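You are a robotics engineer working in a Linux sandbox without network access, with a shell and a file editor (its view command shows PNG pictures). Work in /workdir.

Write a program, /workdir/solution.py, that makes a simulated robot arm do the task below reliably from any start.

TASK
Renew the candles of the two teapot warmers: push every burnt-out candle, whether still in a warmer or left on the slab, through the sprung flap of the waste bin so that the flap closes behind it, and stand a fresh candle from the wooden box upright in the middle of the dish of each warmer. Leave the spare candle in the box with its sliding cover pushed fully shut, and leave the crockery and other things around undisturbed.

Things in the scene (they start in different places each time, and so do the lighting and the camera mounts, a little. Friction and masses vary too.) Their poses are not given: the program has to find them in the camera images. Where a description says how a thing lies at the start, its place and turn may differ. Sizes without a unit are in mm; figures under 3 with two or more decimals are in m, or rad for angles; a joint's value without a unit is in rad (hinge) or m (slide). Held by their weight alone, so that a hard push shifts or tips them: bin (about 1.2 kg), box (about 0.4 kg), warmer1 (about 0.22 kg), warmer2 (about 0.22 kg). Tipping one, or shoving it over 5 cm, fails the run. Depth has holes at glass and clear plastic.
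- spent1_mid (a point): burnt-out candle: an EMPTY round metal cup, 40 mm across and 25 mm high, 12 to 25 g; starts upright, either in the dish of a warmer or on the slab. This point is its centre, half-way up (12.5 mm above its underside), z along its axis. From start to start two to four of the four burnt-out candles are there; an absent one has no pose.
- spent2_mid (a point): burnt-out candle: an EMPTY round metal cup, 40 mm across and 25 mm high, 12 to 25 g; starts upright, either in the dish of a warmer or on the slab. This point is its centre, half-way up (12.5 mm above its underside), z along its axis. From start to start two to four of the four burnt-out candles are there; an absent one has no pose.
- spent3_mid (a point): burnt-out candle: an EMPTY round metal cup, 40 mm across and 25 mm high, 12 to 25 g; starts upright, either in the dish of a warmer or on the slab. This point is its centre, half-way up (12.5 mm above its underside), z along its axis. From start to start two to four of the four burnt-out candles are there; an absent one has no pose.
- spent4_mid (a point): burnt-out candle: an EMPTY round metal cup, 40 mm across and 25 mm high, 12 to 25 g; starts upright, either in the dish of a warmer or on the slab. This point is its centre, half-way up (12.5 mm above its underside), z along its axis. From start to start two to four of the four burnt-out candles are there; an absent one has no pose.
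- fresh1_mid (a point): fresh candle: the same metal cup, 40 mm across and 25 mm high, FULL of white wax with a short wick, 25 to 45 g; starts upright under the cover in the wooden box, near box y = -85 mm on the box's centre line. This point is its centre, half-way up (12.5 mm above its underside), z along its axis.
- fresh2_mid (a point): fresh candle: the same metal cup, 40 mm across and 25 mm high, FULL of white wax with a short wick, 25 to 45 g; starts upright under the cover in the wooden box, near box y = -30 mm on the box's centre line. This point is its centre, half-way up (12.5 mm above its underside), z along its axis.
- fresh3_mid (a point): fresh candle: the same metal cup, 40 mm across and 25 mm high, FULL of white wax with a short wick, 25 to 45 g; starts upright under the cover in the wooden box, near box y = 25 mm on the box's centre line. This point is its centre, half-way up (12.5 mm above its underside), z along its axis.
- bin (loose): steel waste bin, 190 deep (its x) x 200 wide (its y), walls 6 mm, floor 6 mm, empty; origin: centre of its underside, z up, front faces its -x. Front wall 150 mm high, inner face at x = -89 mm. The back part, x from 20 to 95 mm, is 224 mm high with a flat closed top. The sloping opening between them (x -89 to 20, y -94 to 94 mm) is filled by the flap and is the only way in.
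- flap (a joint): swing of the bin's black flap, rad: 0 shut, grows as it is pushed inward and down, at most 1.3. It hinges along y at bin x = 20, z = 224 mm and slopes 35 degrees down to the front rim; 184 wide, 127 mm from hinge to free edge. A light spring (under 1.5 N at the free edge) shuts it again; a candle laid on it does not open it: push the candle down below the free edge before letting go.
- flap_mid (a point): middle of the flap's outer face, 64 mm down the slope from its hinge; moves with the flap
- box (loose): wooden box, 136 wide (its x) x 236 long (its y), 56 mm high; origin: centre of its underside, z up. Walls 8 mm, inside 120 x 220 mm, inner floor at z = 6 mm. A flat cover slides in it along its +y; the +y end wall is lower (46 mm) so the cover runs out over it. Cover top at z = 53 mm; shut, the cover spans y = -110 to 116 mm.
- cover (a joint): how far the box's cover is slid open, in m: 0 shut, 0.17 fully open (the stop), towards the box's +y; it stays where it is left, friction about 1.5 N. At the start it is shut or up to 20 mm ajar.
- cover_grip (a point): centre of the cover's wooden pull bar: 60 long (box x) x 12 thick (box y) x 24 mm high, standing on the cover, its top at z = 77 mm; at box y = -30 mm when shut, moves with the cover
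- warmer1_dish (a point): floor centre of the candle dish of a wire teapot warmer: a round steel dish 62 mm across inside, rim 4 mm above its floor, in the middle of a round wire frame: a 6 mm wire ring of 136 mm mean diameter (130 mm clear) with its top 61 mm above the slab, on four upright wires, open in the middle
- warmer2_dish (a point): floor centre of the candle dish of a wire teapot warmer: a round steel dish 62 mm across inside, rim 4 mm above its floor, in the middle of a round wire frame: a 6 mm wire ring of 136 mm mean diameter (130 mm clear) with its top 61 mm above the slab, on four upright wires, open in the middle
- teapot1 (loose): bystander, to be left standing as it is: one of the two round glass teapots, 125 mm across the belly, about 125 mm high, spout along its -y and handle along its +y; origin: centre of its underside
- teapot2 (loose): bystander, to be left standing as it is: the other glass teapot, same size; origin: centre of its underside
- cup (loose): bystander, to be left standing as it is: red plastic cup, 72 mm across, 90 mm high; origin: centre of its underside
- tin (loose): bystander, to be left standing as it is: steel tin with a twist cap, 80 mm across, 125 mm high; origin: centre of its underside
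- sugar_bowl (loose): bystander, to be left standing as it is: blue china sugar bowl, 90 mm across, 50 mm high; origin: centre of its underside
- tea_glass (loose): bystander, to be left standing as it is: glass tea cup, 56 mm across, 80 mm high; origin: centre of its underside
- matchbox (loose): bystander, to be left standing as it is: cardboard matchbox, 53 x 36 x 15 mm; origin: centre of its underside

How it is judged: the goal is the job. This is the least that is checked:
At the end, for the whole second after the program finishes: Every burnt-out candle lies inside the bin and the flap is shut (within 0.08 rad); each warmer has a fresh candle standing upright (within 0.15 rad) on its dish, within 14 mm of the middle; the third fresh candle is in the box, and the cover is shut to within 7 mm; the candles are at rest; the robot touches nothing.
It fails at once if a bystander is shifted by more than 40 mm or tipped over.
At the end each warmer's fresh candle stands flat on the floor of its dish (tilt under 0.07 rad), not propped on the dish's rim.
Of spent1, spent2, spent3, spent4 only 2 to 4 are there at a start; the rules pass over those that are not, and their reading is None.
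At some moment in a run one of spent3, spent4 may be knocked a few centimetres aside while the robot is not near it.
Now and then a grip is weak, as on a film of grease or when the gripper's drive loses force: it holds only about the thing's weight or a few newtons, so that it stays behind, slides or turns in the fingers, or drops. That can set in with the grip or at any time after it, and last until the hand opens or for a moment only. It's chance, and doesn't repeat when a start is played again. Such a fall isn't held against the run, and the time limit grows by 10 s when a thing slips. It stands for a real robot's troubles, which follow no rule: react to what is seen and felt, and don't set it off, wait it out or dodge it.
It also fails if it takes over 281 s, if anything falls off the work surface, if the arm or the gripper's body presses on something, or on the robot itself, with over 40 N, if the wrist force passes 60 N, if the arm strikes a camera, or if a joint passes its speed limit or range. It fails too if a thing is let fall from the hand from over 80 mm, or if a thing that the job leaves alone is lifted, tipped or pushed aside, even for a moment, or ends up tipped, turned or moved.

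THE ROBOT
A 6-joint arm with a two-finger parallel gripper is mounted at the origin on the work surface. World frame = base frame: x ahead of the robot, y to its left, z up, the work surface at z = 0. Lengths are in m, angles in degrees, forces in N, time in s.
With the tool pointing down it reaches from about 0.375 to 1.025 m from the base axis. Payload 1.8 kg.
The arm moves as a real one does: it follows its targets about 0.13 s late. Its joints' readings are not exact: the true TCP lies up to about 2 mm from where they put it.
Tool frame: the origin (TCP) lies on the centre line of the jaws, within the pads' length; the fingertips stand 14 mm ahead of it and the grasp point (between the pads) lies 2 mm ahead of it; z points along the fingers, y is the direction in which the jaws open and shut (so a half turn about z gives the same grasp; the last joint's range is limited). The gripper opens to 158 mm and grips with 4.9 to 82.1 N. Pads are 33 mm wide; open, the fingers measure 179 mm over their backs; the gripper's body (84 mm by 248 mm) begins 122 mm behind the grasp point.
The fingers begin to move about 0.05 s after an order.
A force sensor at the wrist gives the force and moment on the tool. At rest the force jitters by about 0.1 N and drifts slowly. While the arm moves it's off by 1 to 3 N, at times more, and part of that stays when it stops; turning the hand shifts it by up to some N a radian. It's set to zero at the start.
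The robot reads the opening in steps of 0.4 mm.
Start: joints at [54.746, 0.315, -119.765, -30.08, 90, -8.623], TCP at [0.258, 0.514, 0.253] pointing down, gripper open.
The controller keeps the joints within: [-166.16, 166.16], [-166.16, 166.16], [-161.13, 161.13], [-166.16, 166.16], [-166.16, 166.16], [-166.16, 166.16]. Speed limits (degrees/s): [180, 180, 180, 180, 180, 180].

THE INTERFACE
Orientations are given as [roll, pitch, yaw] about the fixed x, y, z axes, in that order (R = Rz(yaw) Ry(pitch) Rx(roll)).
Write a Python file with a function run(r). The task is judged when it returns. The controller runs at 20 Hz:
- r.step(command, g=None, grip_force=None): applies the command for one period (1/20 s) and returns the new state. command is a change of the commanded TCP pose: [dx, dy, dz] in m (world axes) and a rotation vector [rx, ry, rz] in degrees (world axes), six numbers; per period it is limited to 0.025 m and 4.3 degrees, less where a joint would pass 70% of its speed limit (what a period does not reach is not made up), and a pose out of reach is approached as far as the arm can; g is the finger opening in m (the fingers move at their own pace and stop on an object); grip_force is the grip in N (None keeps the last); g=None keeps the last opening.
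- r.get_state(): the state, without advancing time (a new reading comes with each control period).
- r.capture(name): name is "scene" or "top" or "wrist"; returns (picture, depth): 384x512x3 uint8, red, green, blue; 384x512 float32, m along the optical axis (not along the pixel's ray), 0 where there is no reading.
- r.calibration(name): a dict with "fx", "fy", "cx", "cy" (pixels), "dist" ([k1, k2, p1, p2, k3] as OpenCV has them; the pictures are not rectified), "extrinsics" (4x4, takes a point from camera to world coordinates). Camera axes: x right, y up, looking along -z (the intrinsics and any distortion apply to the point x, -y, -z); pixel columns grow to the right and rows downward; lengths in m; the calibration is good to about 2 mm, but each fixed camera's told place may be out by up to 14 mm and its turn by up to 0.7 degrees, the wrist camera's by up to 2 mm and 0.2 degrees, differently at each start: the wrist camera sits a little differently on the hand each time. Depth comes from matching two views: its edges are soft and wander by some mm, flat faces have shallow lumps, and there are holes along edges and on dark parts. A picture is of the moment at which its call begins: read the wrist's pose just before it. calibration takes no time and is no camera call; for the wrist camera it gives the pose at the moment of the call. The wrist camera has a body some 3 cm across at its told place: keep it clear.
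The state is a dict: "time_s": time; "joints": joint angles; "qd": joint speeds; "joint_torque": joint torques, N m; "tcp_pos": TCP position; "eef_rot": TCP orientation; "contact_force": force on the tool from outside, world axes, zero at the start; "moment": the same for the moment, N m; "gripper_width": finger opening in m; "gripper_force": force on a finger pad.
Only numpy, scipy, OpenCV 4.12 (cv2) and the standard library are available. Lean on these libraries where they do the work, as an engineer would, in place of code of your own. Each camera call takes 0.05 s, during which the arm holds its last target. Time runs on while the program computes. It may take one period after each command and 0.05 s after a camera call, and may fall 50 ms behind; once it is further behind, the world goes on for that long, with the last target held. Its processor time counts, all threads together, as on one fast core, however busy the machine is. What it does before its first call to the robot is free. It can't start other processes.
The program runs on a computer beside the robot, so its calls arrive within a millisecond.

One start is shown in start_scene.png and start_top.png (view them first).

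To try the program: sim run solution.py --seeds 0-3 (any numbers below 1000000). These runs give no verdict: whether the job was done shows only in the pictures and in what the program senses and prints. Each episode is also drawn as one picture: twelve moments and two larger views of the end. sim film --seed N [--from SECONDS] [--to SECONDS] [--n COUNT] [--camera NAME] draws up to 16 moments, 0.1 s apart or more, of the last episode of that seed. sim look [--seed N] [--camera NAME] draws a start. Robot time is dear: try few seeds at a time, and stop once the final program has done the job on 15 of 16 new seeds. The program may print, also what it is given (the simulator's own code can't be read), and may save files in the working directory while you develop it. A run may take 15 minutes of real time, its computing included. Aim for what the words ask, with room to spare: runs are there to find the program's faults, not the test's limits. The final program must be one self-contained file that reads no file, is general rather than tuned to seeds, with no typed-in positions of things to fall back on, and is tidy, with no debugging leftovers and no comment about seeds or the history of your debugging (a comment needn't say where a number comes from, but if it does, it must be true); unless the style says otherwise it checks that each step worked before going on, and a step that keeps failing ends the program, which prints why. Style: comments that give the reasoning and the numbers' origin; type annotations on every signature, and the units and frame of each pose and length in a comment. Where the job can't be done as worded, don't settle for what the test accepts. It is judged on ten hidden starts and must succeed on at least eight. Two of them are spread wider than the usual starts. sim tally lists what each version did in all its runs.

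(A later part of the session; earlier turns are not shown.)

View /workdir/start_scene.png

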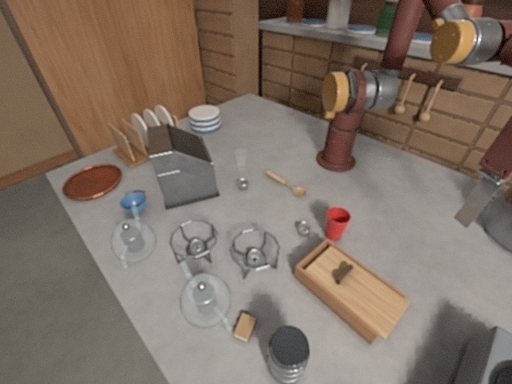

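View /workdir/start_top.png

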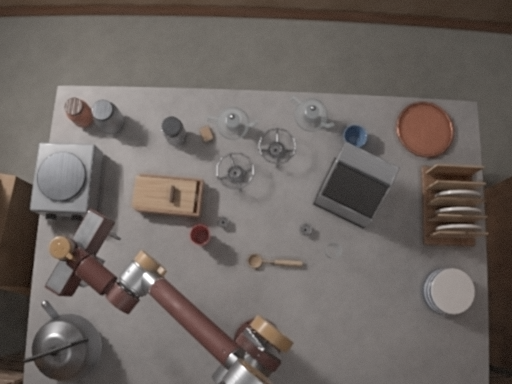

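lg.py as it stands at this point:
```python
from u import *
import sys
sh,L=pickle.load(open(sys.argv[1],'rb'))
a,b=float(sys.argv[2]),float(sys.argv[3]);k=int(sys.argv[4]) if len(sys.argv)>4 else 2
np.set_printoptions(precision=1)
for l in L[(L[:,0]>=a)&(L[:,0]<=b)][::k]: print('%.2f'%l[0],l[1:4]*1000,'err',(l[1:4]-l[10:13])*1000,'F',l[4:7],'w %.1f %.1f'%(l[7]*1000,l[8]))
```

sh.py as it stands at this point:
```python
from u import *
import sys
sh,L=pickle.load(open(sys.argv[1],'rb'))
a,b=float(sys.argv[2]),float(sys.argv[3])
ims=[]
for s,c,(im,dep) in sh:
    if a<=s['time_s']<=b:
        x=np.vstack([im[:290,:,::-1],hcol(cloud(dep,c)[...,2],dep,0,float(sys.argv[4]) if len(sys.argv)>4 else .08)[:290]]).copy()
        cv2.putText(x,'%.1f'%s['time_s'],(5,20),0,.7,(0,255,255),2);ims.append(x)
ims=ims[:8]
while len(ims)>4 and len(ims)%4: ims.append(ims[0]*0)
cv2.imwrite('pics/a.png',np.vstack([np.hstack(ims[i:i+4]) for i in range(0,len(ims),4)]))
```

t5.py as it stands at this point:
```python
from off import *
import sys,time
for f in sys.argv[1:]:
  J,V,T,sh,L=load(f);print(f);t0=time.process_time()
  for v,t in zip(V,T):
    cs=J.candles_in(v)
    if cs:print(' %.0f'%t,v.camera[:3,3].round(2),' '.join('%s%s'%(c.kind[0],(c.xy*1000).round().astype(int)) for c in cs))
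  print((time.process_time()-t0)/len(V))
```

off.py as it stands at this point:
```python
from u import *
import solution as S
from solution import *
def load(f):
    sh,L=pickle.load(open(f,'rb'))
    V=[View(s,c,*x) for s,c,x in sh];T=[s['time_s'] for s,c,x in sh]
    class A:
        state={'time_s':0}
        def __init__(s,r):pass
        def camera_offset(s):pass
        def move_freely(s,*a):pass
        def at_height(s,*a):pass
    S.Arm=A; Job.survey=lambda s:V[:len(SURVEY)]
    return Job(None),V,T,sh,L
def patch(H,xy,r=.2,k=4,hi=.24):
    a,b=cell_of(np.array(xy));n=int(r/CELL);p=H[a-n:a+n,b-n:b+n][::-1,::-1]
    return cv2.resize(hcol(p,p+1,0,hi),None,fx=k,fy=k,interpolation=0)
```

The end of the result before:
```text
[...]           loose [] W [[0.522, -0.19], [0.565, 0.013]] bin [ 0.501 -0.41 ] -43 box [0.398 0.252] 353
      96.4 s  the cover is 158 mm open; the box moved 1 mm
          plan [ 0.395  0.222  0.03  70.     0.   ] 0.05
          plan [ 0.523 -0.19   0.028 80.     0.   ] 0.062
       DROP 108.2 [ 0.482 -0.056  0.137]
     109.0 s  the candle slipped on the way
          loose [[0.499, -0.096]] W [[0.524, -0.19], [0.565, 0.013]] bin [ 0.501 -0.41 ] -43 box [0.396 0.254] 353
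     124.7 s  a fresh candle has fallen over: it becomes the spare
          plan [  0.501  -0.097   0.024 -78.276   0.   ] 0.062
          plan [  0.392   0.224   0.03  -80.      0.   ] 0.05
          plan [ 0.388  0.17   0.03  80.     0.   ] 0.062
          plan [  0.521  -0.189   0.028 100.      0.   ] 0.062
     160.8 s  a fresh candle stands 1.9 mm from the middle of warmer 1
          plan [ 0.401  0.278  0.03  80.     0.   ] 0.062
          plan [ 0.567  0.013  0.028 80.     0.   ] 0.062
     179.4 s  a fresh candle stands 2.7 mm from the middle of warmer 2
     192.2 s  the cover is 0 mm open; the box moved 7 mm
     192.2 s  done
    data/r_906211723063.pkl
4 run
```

```bash
cd /workdir; sim film --seed 11 --from 21.6 --to 24 --n 12 --camera scene; sim film --seed 13 --from 21 --to 23.4 --n 12 --camera scene; sim film --seed 12 --from 40.5 --to 44 --n 12 --camera scene; ls -t pics | head
```

```text
picture: /workdir/pics/part_0_11.png
picture: /workdir/pics/part_1_13.png
picture: /workdir/pics/part_2_12.png
part_2_12.png
part_1_13.png
part_0_11.png
film_26_13.png
film_26_12.png
film_26_11.png
film_26_10.png
film_22_7.png
film_22_6.png
film_22_5.png
```

View /workdir/pics/part_0_11.png

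View /workdir/pics/part_1_13.png

View /workdir/pics/film_26_13.png

View /workdir/pics/film_26_11.png

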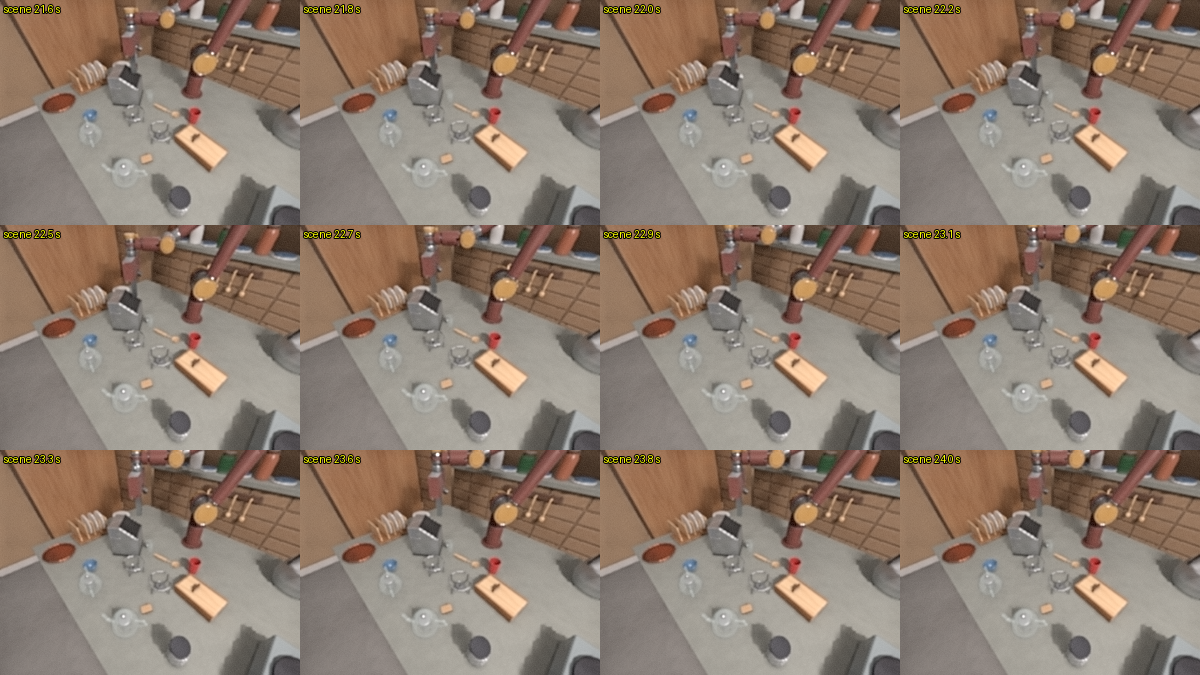

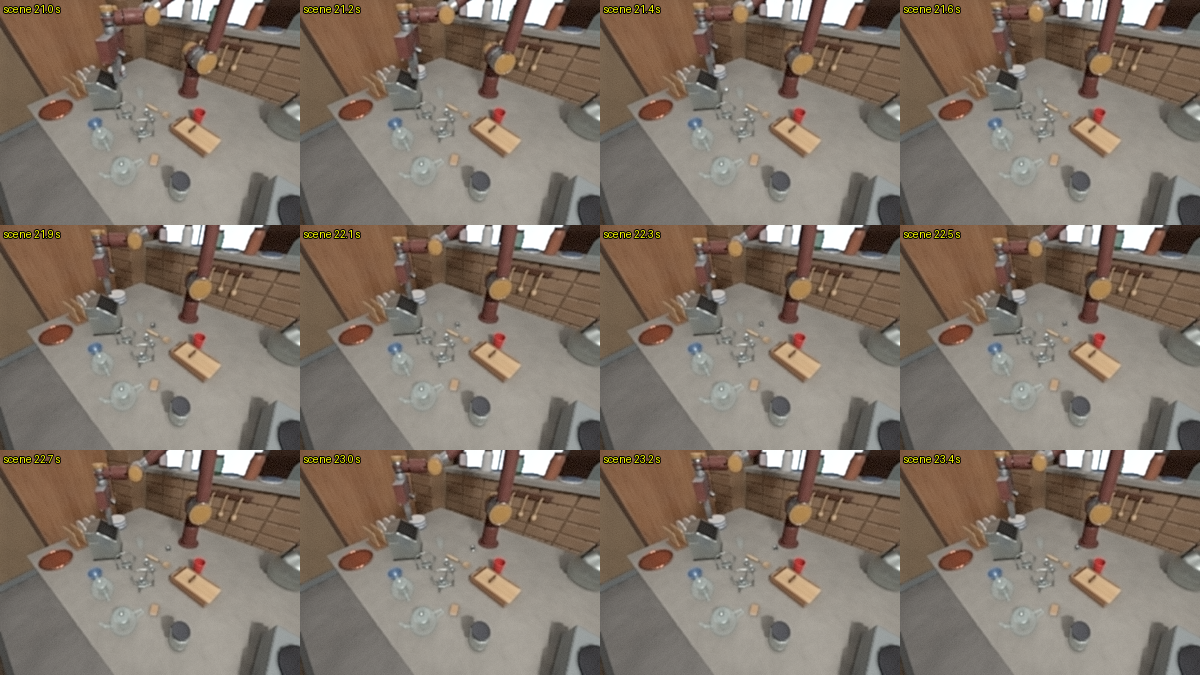

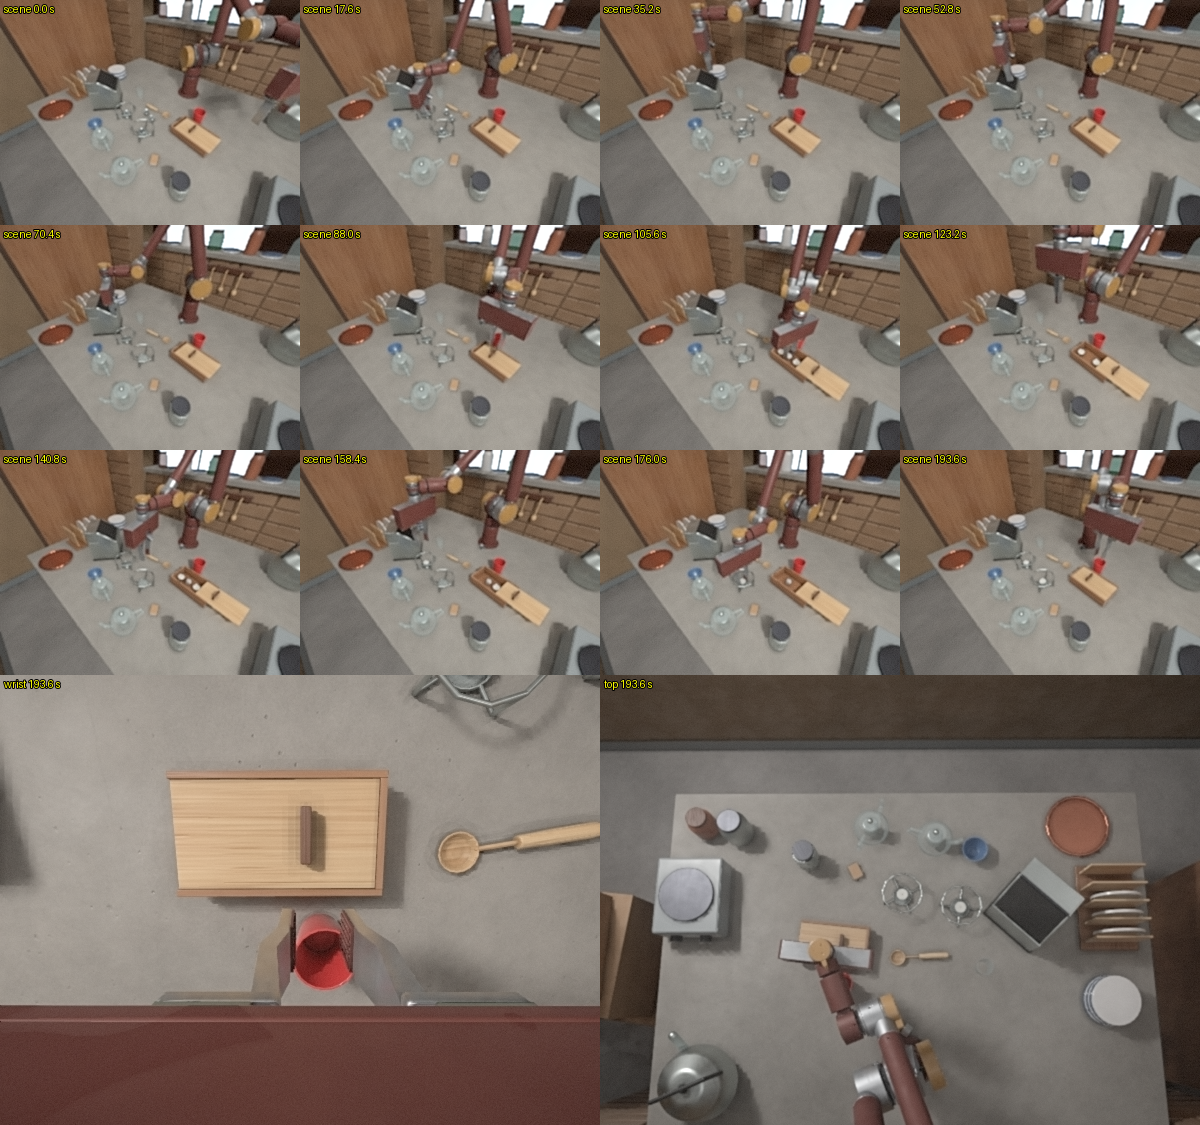

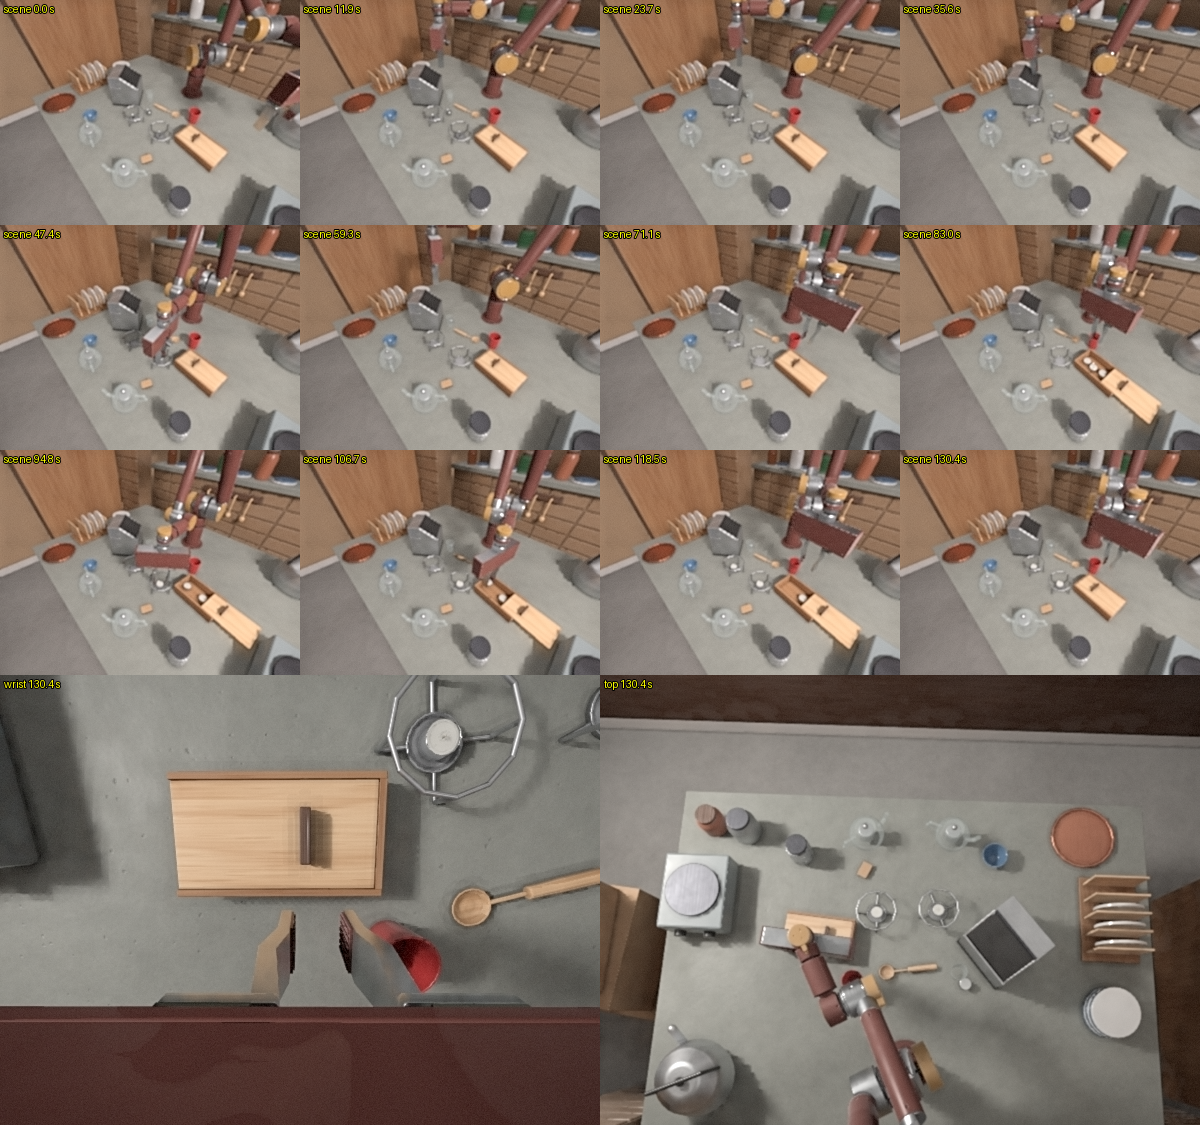

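```bash
cd /workdir; python3 lg.py data/r_882703043463.pkl 111.8 113.3 2; python3 sh.py data/r_848935098755.pkl 57 70 .05; python3 t5.py data/r_848935098755.pkl
```

View /workdir/pics/a.png

```text
111.83 [560.4 298.4  29.9] err [0.3 0.6 0.4] F [-0.3 -0.  -1.3] w 50.2 0.0
111.92 [560.4 298.4  30. ] err [0.3 0.7 0.5] F [ 0.  -0.  -1.1] w 43.5 0.0
112.03 [560.5 298.3  30. ] err [0.4 0.6 0.5] F [-0.2 -0.2 -1. ] w 39.6 20.0
112.12 [560.4 298.4  30. ] err [0.3 0.7 0.5] F [-0.2 -0.4 -0.8] w 39.6 20.0
112.22 [560.4 298.4  30. ] err [0.4 0.6 0.1] F [-0.2 -0.2 -0.9] w 40.0 2.4
112.33 [560.5 298.3  30. ] err [ 0.4  0.6 -3.1] F [-0.1 -0.2 -1. ] w 40.0 2.1
112.42 [559.2 297.7  31.7] err [-0.8  0.  -7.3] F [-0.3 -0.6 -2.7] w 40.0 2.1
112.53 [558.9 297.8  38.8] err [-1.2  0.1 -8.3] F [-1.   0.2 -1.8] w 40.0 2.1
112.62 [557.9 297.4  47.6] err [-2.2 -0.3 -9.2] F [-0.4  0.1 -1.4] w 29.4 0.0
112.72 [556.9 297.1  57.6] err [ -3.2  -0.6 -10.2] F [-0.7 -0.3 -1.4] w 3.5 0.0
112.83 [558.1 297.5  69.9] err [-2.  -0.2 -9.4] F [ 0.2  0.5 -0.7] w 0.4 0.0
112.92 [559.3 297.9  82.6] err [-0.8  0.2 -8.4] F [-0.6 -0.5 -1.6] w 0.4 0.0
113.03 [559.5 298.1  94.4] err [-0.6  0.4 -7.9] F [-0.6  0.3 -1.6] w 0.4 0.0
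113.12 [559.8 298.1 105.5] err [-0.3  0.4 -7.2] F [-0.8  0.3 -1.1] w 0.4 0.0
113.22 [559.9 298.2 115.6] err [-0.2  0.5 -6.1] F [-0.4 -0.6 -0.8] w 0.4 0.0
data/r_848935098755.pkl
 2 [0.43 0.29 0.55] e[421 -76] e[515 110] e[ 532 -103]
 3 [0.6  0.34 0.54] e[515 112] e[ 533 -102]
 5 [0.71 0.01 0.55] e[515 116]
 6 [ 0.62 -0.31  0.54] e[519 115] e[ 536 -101]
 8 [ 0.44 -0.26  0.54] e[422 -74] e[518 113] e[ 536 -103]
 9 [0.47 0.01 0.54] e[419 -76] e[517 113] e[ 534 -106]
 12 [ 0.39 -0.29  0.49] e[423 -74] e[517 113] e[ 536 -103]
 14 [ 0.43 -0.08  0.35] e[420 -73] e[516 114] e[ 534 -103]
 24 [ 0.39 -0.29  0.49] e[517 113] e[ 536 -103]
 26 [ 0.54 -0.11  0.35] f[ 293 -224] e[518 114] e[ 534 -102]
 41 [ 0.39 -0.29  0.49] f[ 278 -197] e[517 112]
 43 [0.52 0.11 0.35] e[513 115]
 58 [ 0.39 -0.29  0.49] f[ 276 -197]
 81 [0.42 0.28 0.4 ] f[411 232] f[421 336] f[422 281]
 82 [0.51 0.12 0.35] f[413 234] f[425 338] f[427 282]
 84 [0.42 0.28 0.4 ] f[411 232] f[422 336] f[423 281]
 97 [0.51 0.11 0.35] f[414 234] f[425 338] f[514 112]
 102 [0.42 0.28 0.4 ] f[411 233] f[421 337] f[511 112]
 116 [ 0.53 -0.1   0.35] f[ 531 -103]
 119 [0.42 0.28 0.4 ] f[422 337] f[512 113]
 119 [0.42 0.28 0.4 ] f[422 337] f[511 113]
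 129 [0.42 0.28 0.4 ] f[511 112]
0.03236167596666666
```

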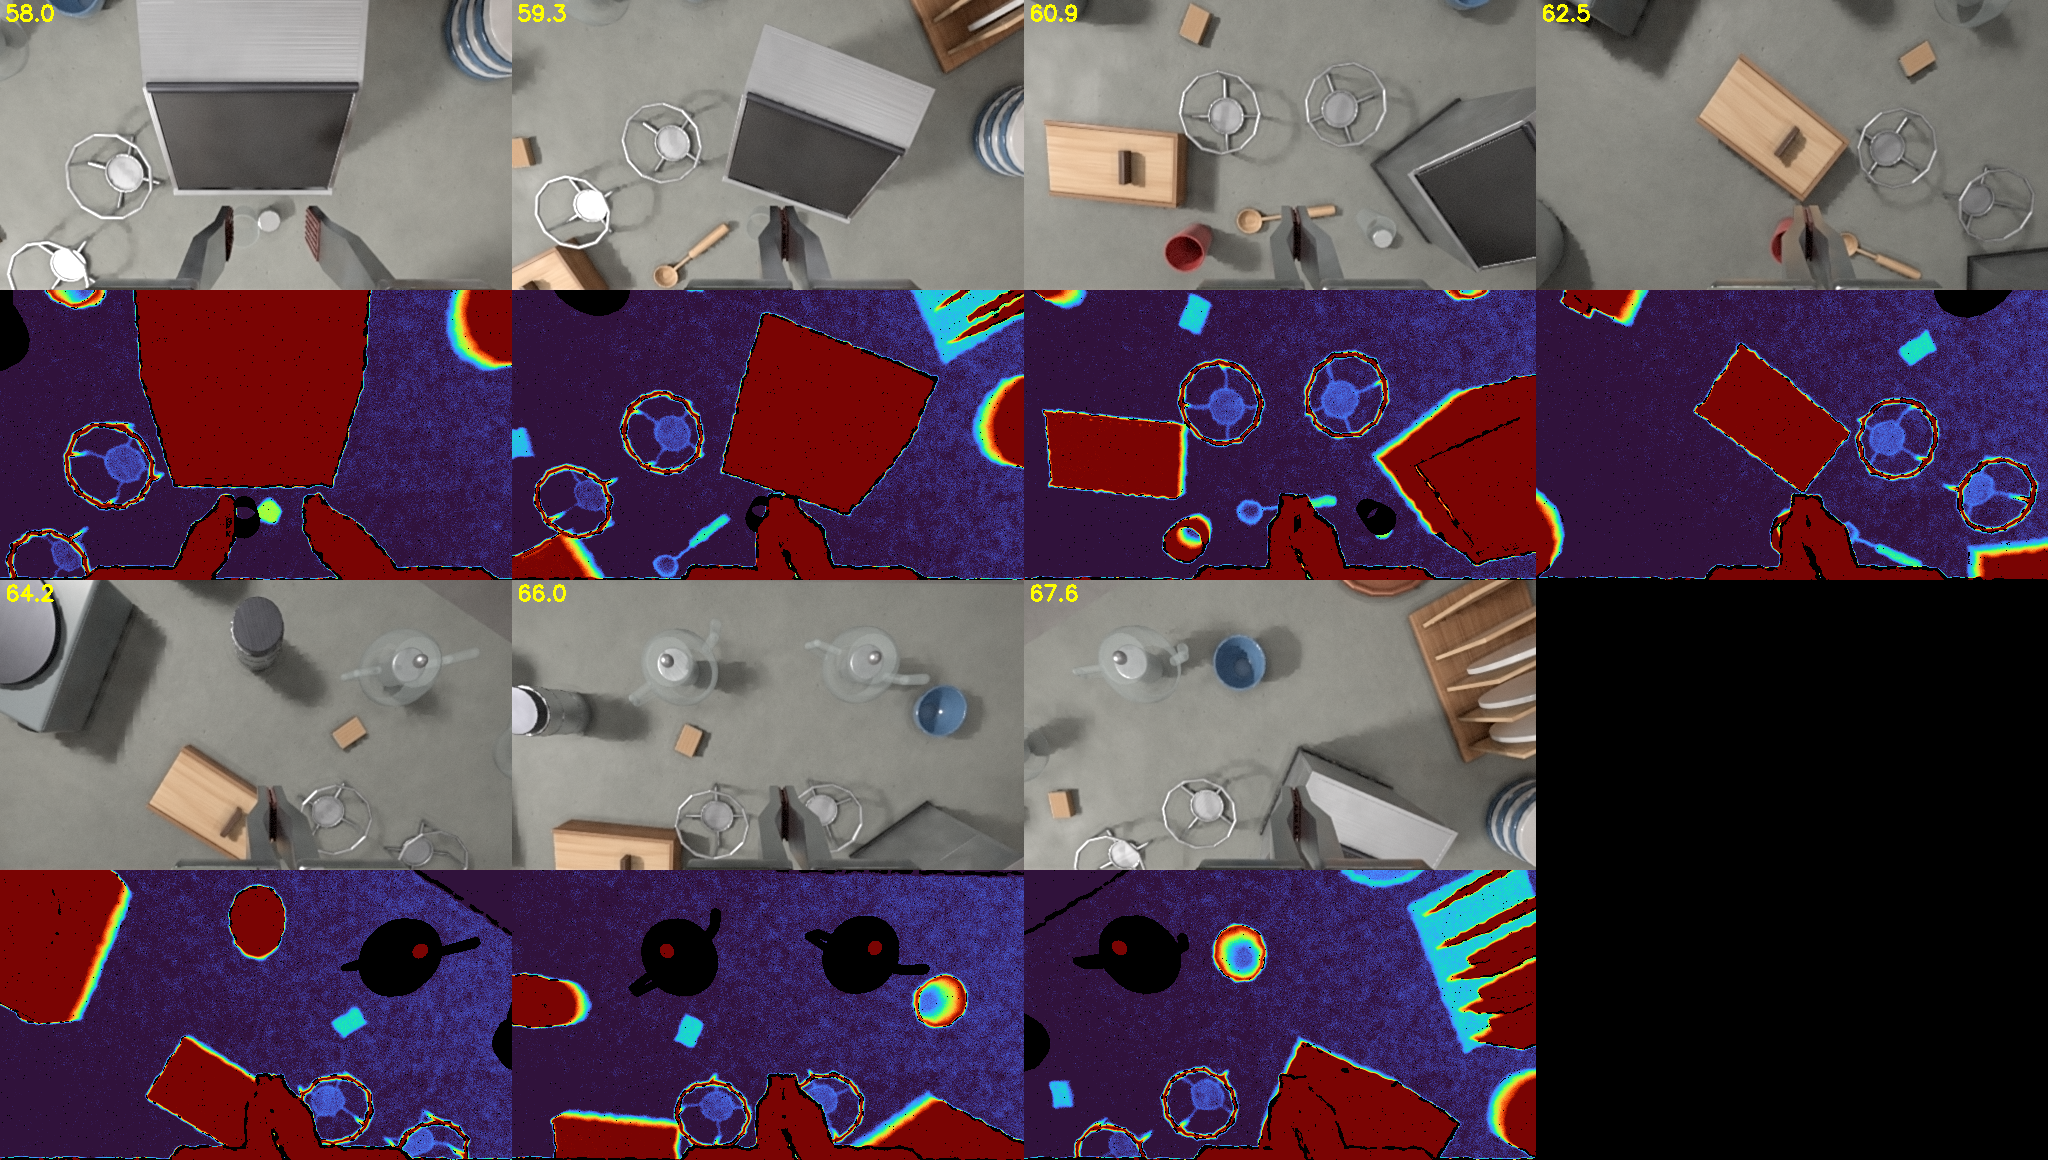

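```bash
cd /workdir; cat > t6.py <<'E'
from off import *
import sys
crops=[]
for f in ['data/r_848935098755.pkl','data/r_906211723063.pkl','data/r_878374853173.pkl','data/r_882703043463.pkl','data/r_725595821975.pkl','data/r_722132300714.pkl','data/r_712755948252.pkl','data/r_350574913511.pkl']:
  J,V,T,sh,L=load(f);print(f);n=0
  for v,t,(s,c,(im,dep)) in zip(V,T,sh):
    for k in J.candles_in(v):
      if k.kind!='empty' and (distance(k.xy,v.camera[:3,3])<.07 or t<60 or k.kind=='lying') and n<7:
        n+=1
        r=np.linalg.norm(v.points[:,:2]-k.xy,axis=1);col=np.median(v.colours[(r<.013)],0);g=v.colours.mean(1)
        print('  %.0f'%t,k.kind,col.round(2),'R/B %.3f'%(col[0]/col[2]),'bump %.1f'%(1000*(np.percentile(v.points[r<.005,2],85)-np.median(v.points[(r>.007)&(r<.013),2]))),'dark %.2f'%(g[r<.006].min()/np.median(g[r<.013])))
        l=(np.r_[k.xy,.028]-v.camera[:3,3])@v.camera[:3,:3];u=int(c['cx']+c['fx']*l[0]/-l[2]);w=int(c['cy']-c['fy']*l[1]/-l[2])
        crops.append(cv2.resize(cv2.getRectSubPix(im,(44,44),(u,w)),(176,176),interpolation=0)[...,::-1])
while len(crops)%10:crops.append(crops[0]*0)
cv2.imwrite('pics/a.png',np.vstack([np.hstack(crops[i:i+10]) for i in range(0,len(crops),10)]))
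E
python3 t6.py
```

View /workdir/pics/a.png

```text
data/r_848935098755.pkl
  26 full [1.08 1.07 1.11] R/B 0.970 bump 0.8 dark 0.96
  41 full [1.22 1.23 1.27] R/B 0.963 bump 1.3 dark 0.98
  58 full [1.23 1.23 1.27] R/B 0.968 bump 1.2 dark 0.99
  81 full [1.52 1.51 1.53] R/B 0.997 bump 1.1 dark 0.89
  81 full [1.49 1.48 1.5 ] R/B 0.993 bump 1.6 dark 0.81
  81 full [1.51 1.51 1.53] R/B 0.992 bump 1.3 dark 0.86
  84 full [1.51 1.51 1.53] R/B 0.985 bump 1.7 dark 0.96
data/r_906211723063.pkl
  96 full [1.36 1.39 1.41] R/B 0.968 bump 1.8 dark 0.89
  96 full [1.36 1.39 1.41] R/B 0.964 bump 1.5 dark 0.96
  96 full [1.34 1.38 1.39] R/B 0.964 bump 2.2 dark 0.85
  101 full [1.36 1.39 1.4 ] R/B 0.972 bump 2.2 dark 0.92
  101 full [1.37 1.41 1.42] R/B 0.963 bump 1.3 dark 0.95
  101 full [1.34 1.37 1.39] R/B 0.964 bump 1.6 dark 0.93
  111 lying [1.19 1.25 1.3 ] R/B 0.916 bump 3.0 dark 0.90
data/r_878374853173.pkl
  108 full [1.47 1.49 1.5 ] R/B 0.984 bump 1.6 dark 0.88
  108 full [1.44 1.46 1.46] R/B 0.988 bump 2.3 dark 0.79
  108 full [1.48 1.49 1.49] R/B 0.992 bump 1.6 dark 0.95
  112 full [1.47 1.48 1.5 ] R/B 0.977 bump 1.5 dark 0.93
  112 full [1.46 1.47 1.49] R/B 0.975 bump 1.5 dark 0.77
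  112 full [1.48 1.49 1.5 ] R/B 0.986 bump 1.2 dark 0.94
  126 full [1.41 1.42 1.42] R/B 0.993 bump 1.8 dark 0.85
data/r_882703043463.pkl
  104 full [1.39 1.4  1.42] R/B 0.980 bump 1.0 dark 0.90
  104 full [1.36 1.36 1.38] R/B 0.986 bump 1.6 dark 0.90
  104 full [1.33 1.34 1.36] R/B 0.977 bump 1.9 dark 0.79
  108 full [1.38 1.38 1.41] R/B 0.980 bump 1.6 dark 0.94
  108 full [1.36 1.36 1.38] R/B 0.986 bump 1.5 dark 0.89
  108 full [1.33 1.33 1.36] R/B 0.977 bump 1.6 dark 0.86
  118 full [1.38 1.39 1.42] R/B 0.975 bump 1.8 dark 0.92
data/r_725595821975.pkl
  107 full [1.34 1.41 1.39] R/B 0.965 bump 1.3 dark 0.92
  107 full [1.32 1.39 1.37] R/B 0.961 bump 2.2 dark 0.91
  107 full [1.32 1.38 1.37] R/B 0.961 bump 1.2 dark 0.95
  110 full [1.35 1.41 1.4 ] R/B 0.964 bump 2.1 dark 0.88
  110 full [1.32 1.39 1.38] R/B 0.961 bump 1.9 dark 0.81
  110 full [1.31 1.37 1.36] R/B 0.962 bump 2.2 dark 0.93
  124 full [1.32 1.39 1.38] R/B 0.962 bump 1.9 dark 0.91
data/r_722132300714.pkl
  106 full [1.38 1.4  1.41] R/B 0.980 bump 1.3 dark 0.86
  106 full [1.38 1.39 1.4 ] R/B 0.981 bump 1.3 dark 0.94
  106 full [1.4  1.41 1.43] R/B 0.975 bump 1.7 dark 0.92
  110 full [1.39 1.41 1.41] R/B 0.982 bump 0.8 dark 0.81
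  110 full [1.38 1.4  1.4 ] R/B 0.988 bump 1.4 dark 0.93
  110 full [1.39 1.41 1.41] R/B 0.982 bump 0.8 dark 0.91
  124 full [1.37 1.38 1.39] R/B 0.988 bump 1.2 dark 0.88
data/r_712755948252.pkl
  88 full [1.41 1.47 1.47] R/B 0.962 bump 1.6 dark 0.93
  88 full [1.42 1.49 1.49] R/B 0.957 bump 2.2 dark 0.89
  88 full [1.44 1.51 1.51] R/B 0.956 bump 0.8 dark 0.87
  92 full [1.41 1.47 1.46] R/B 0.962 bump 1.4 dark 0.93
  92 full [1.43 1.48 1.49] R/B 0.961 bump 1.7 dark 0.93
  92 full [1.45 1.51 1.51] R/B 0.956 bump 1.4 dark 0.83
  106 full [1.43 1.49 1.49] R/B 0.961 bump 1.9 dark 0.92
data/r_350574913511.pkl
  89 full [1.36 1.41 1.38] R/B 0.989 bump 1.8 dark 0.93
  89 full [1.38 1.43 1.4 ] R/B 0.984 bump 1.4 dark 0.93
  89 full [1.12 1.16 1.12] R/B 1.000 bump 1.4 dark 0.74
  97 full [1.36 1.4  1.37] R/B 0.989 bump 1.2 dark 0.90
  97 full [1.38 1.43 1.4 ] R/B 0.984 bump 1.3 dark 0.91
  97 full [1.34 1.39 1.36] R/B 0.985 bump 1.3 dark 0.81
  100 full [1.35 1.4  1.37] R/B 0.989 bump 1.5 dark 0.86
```

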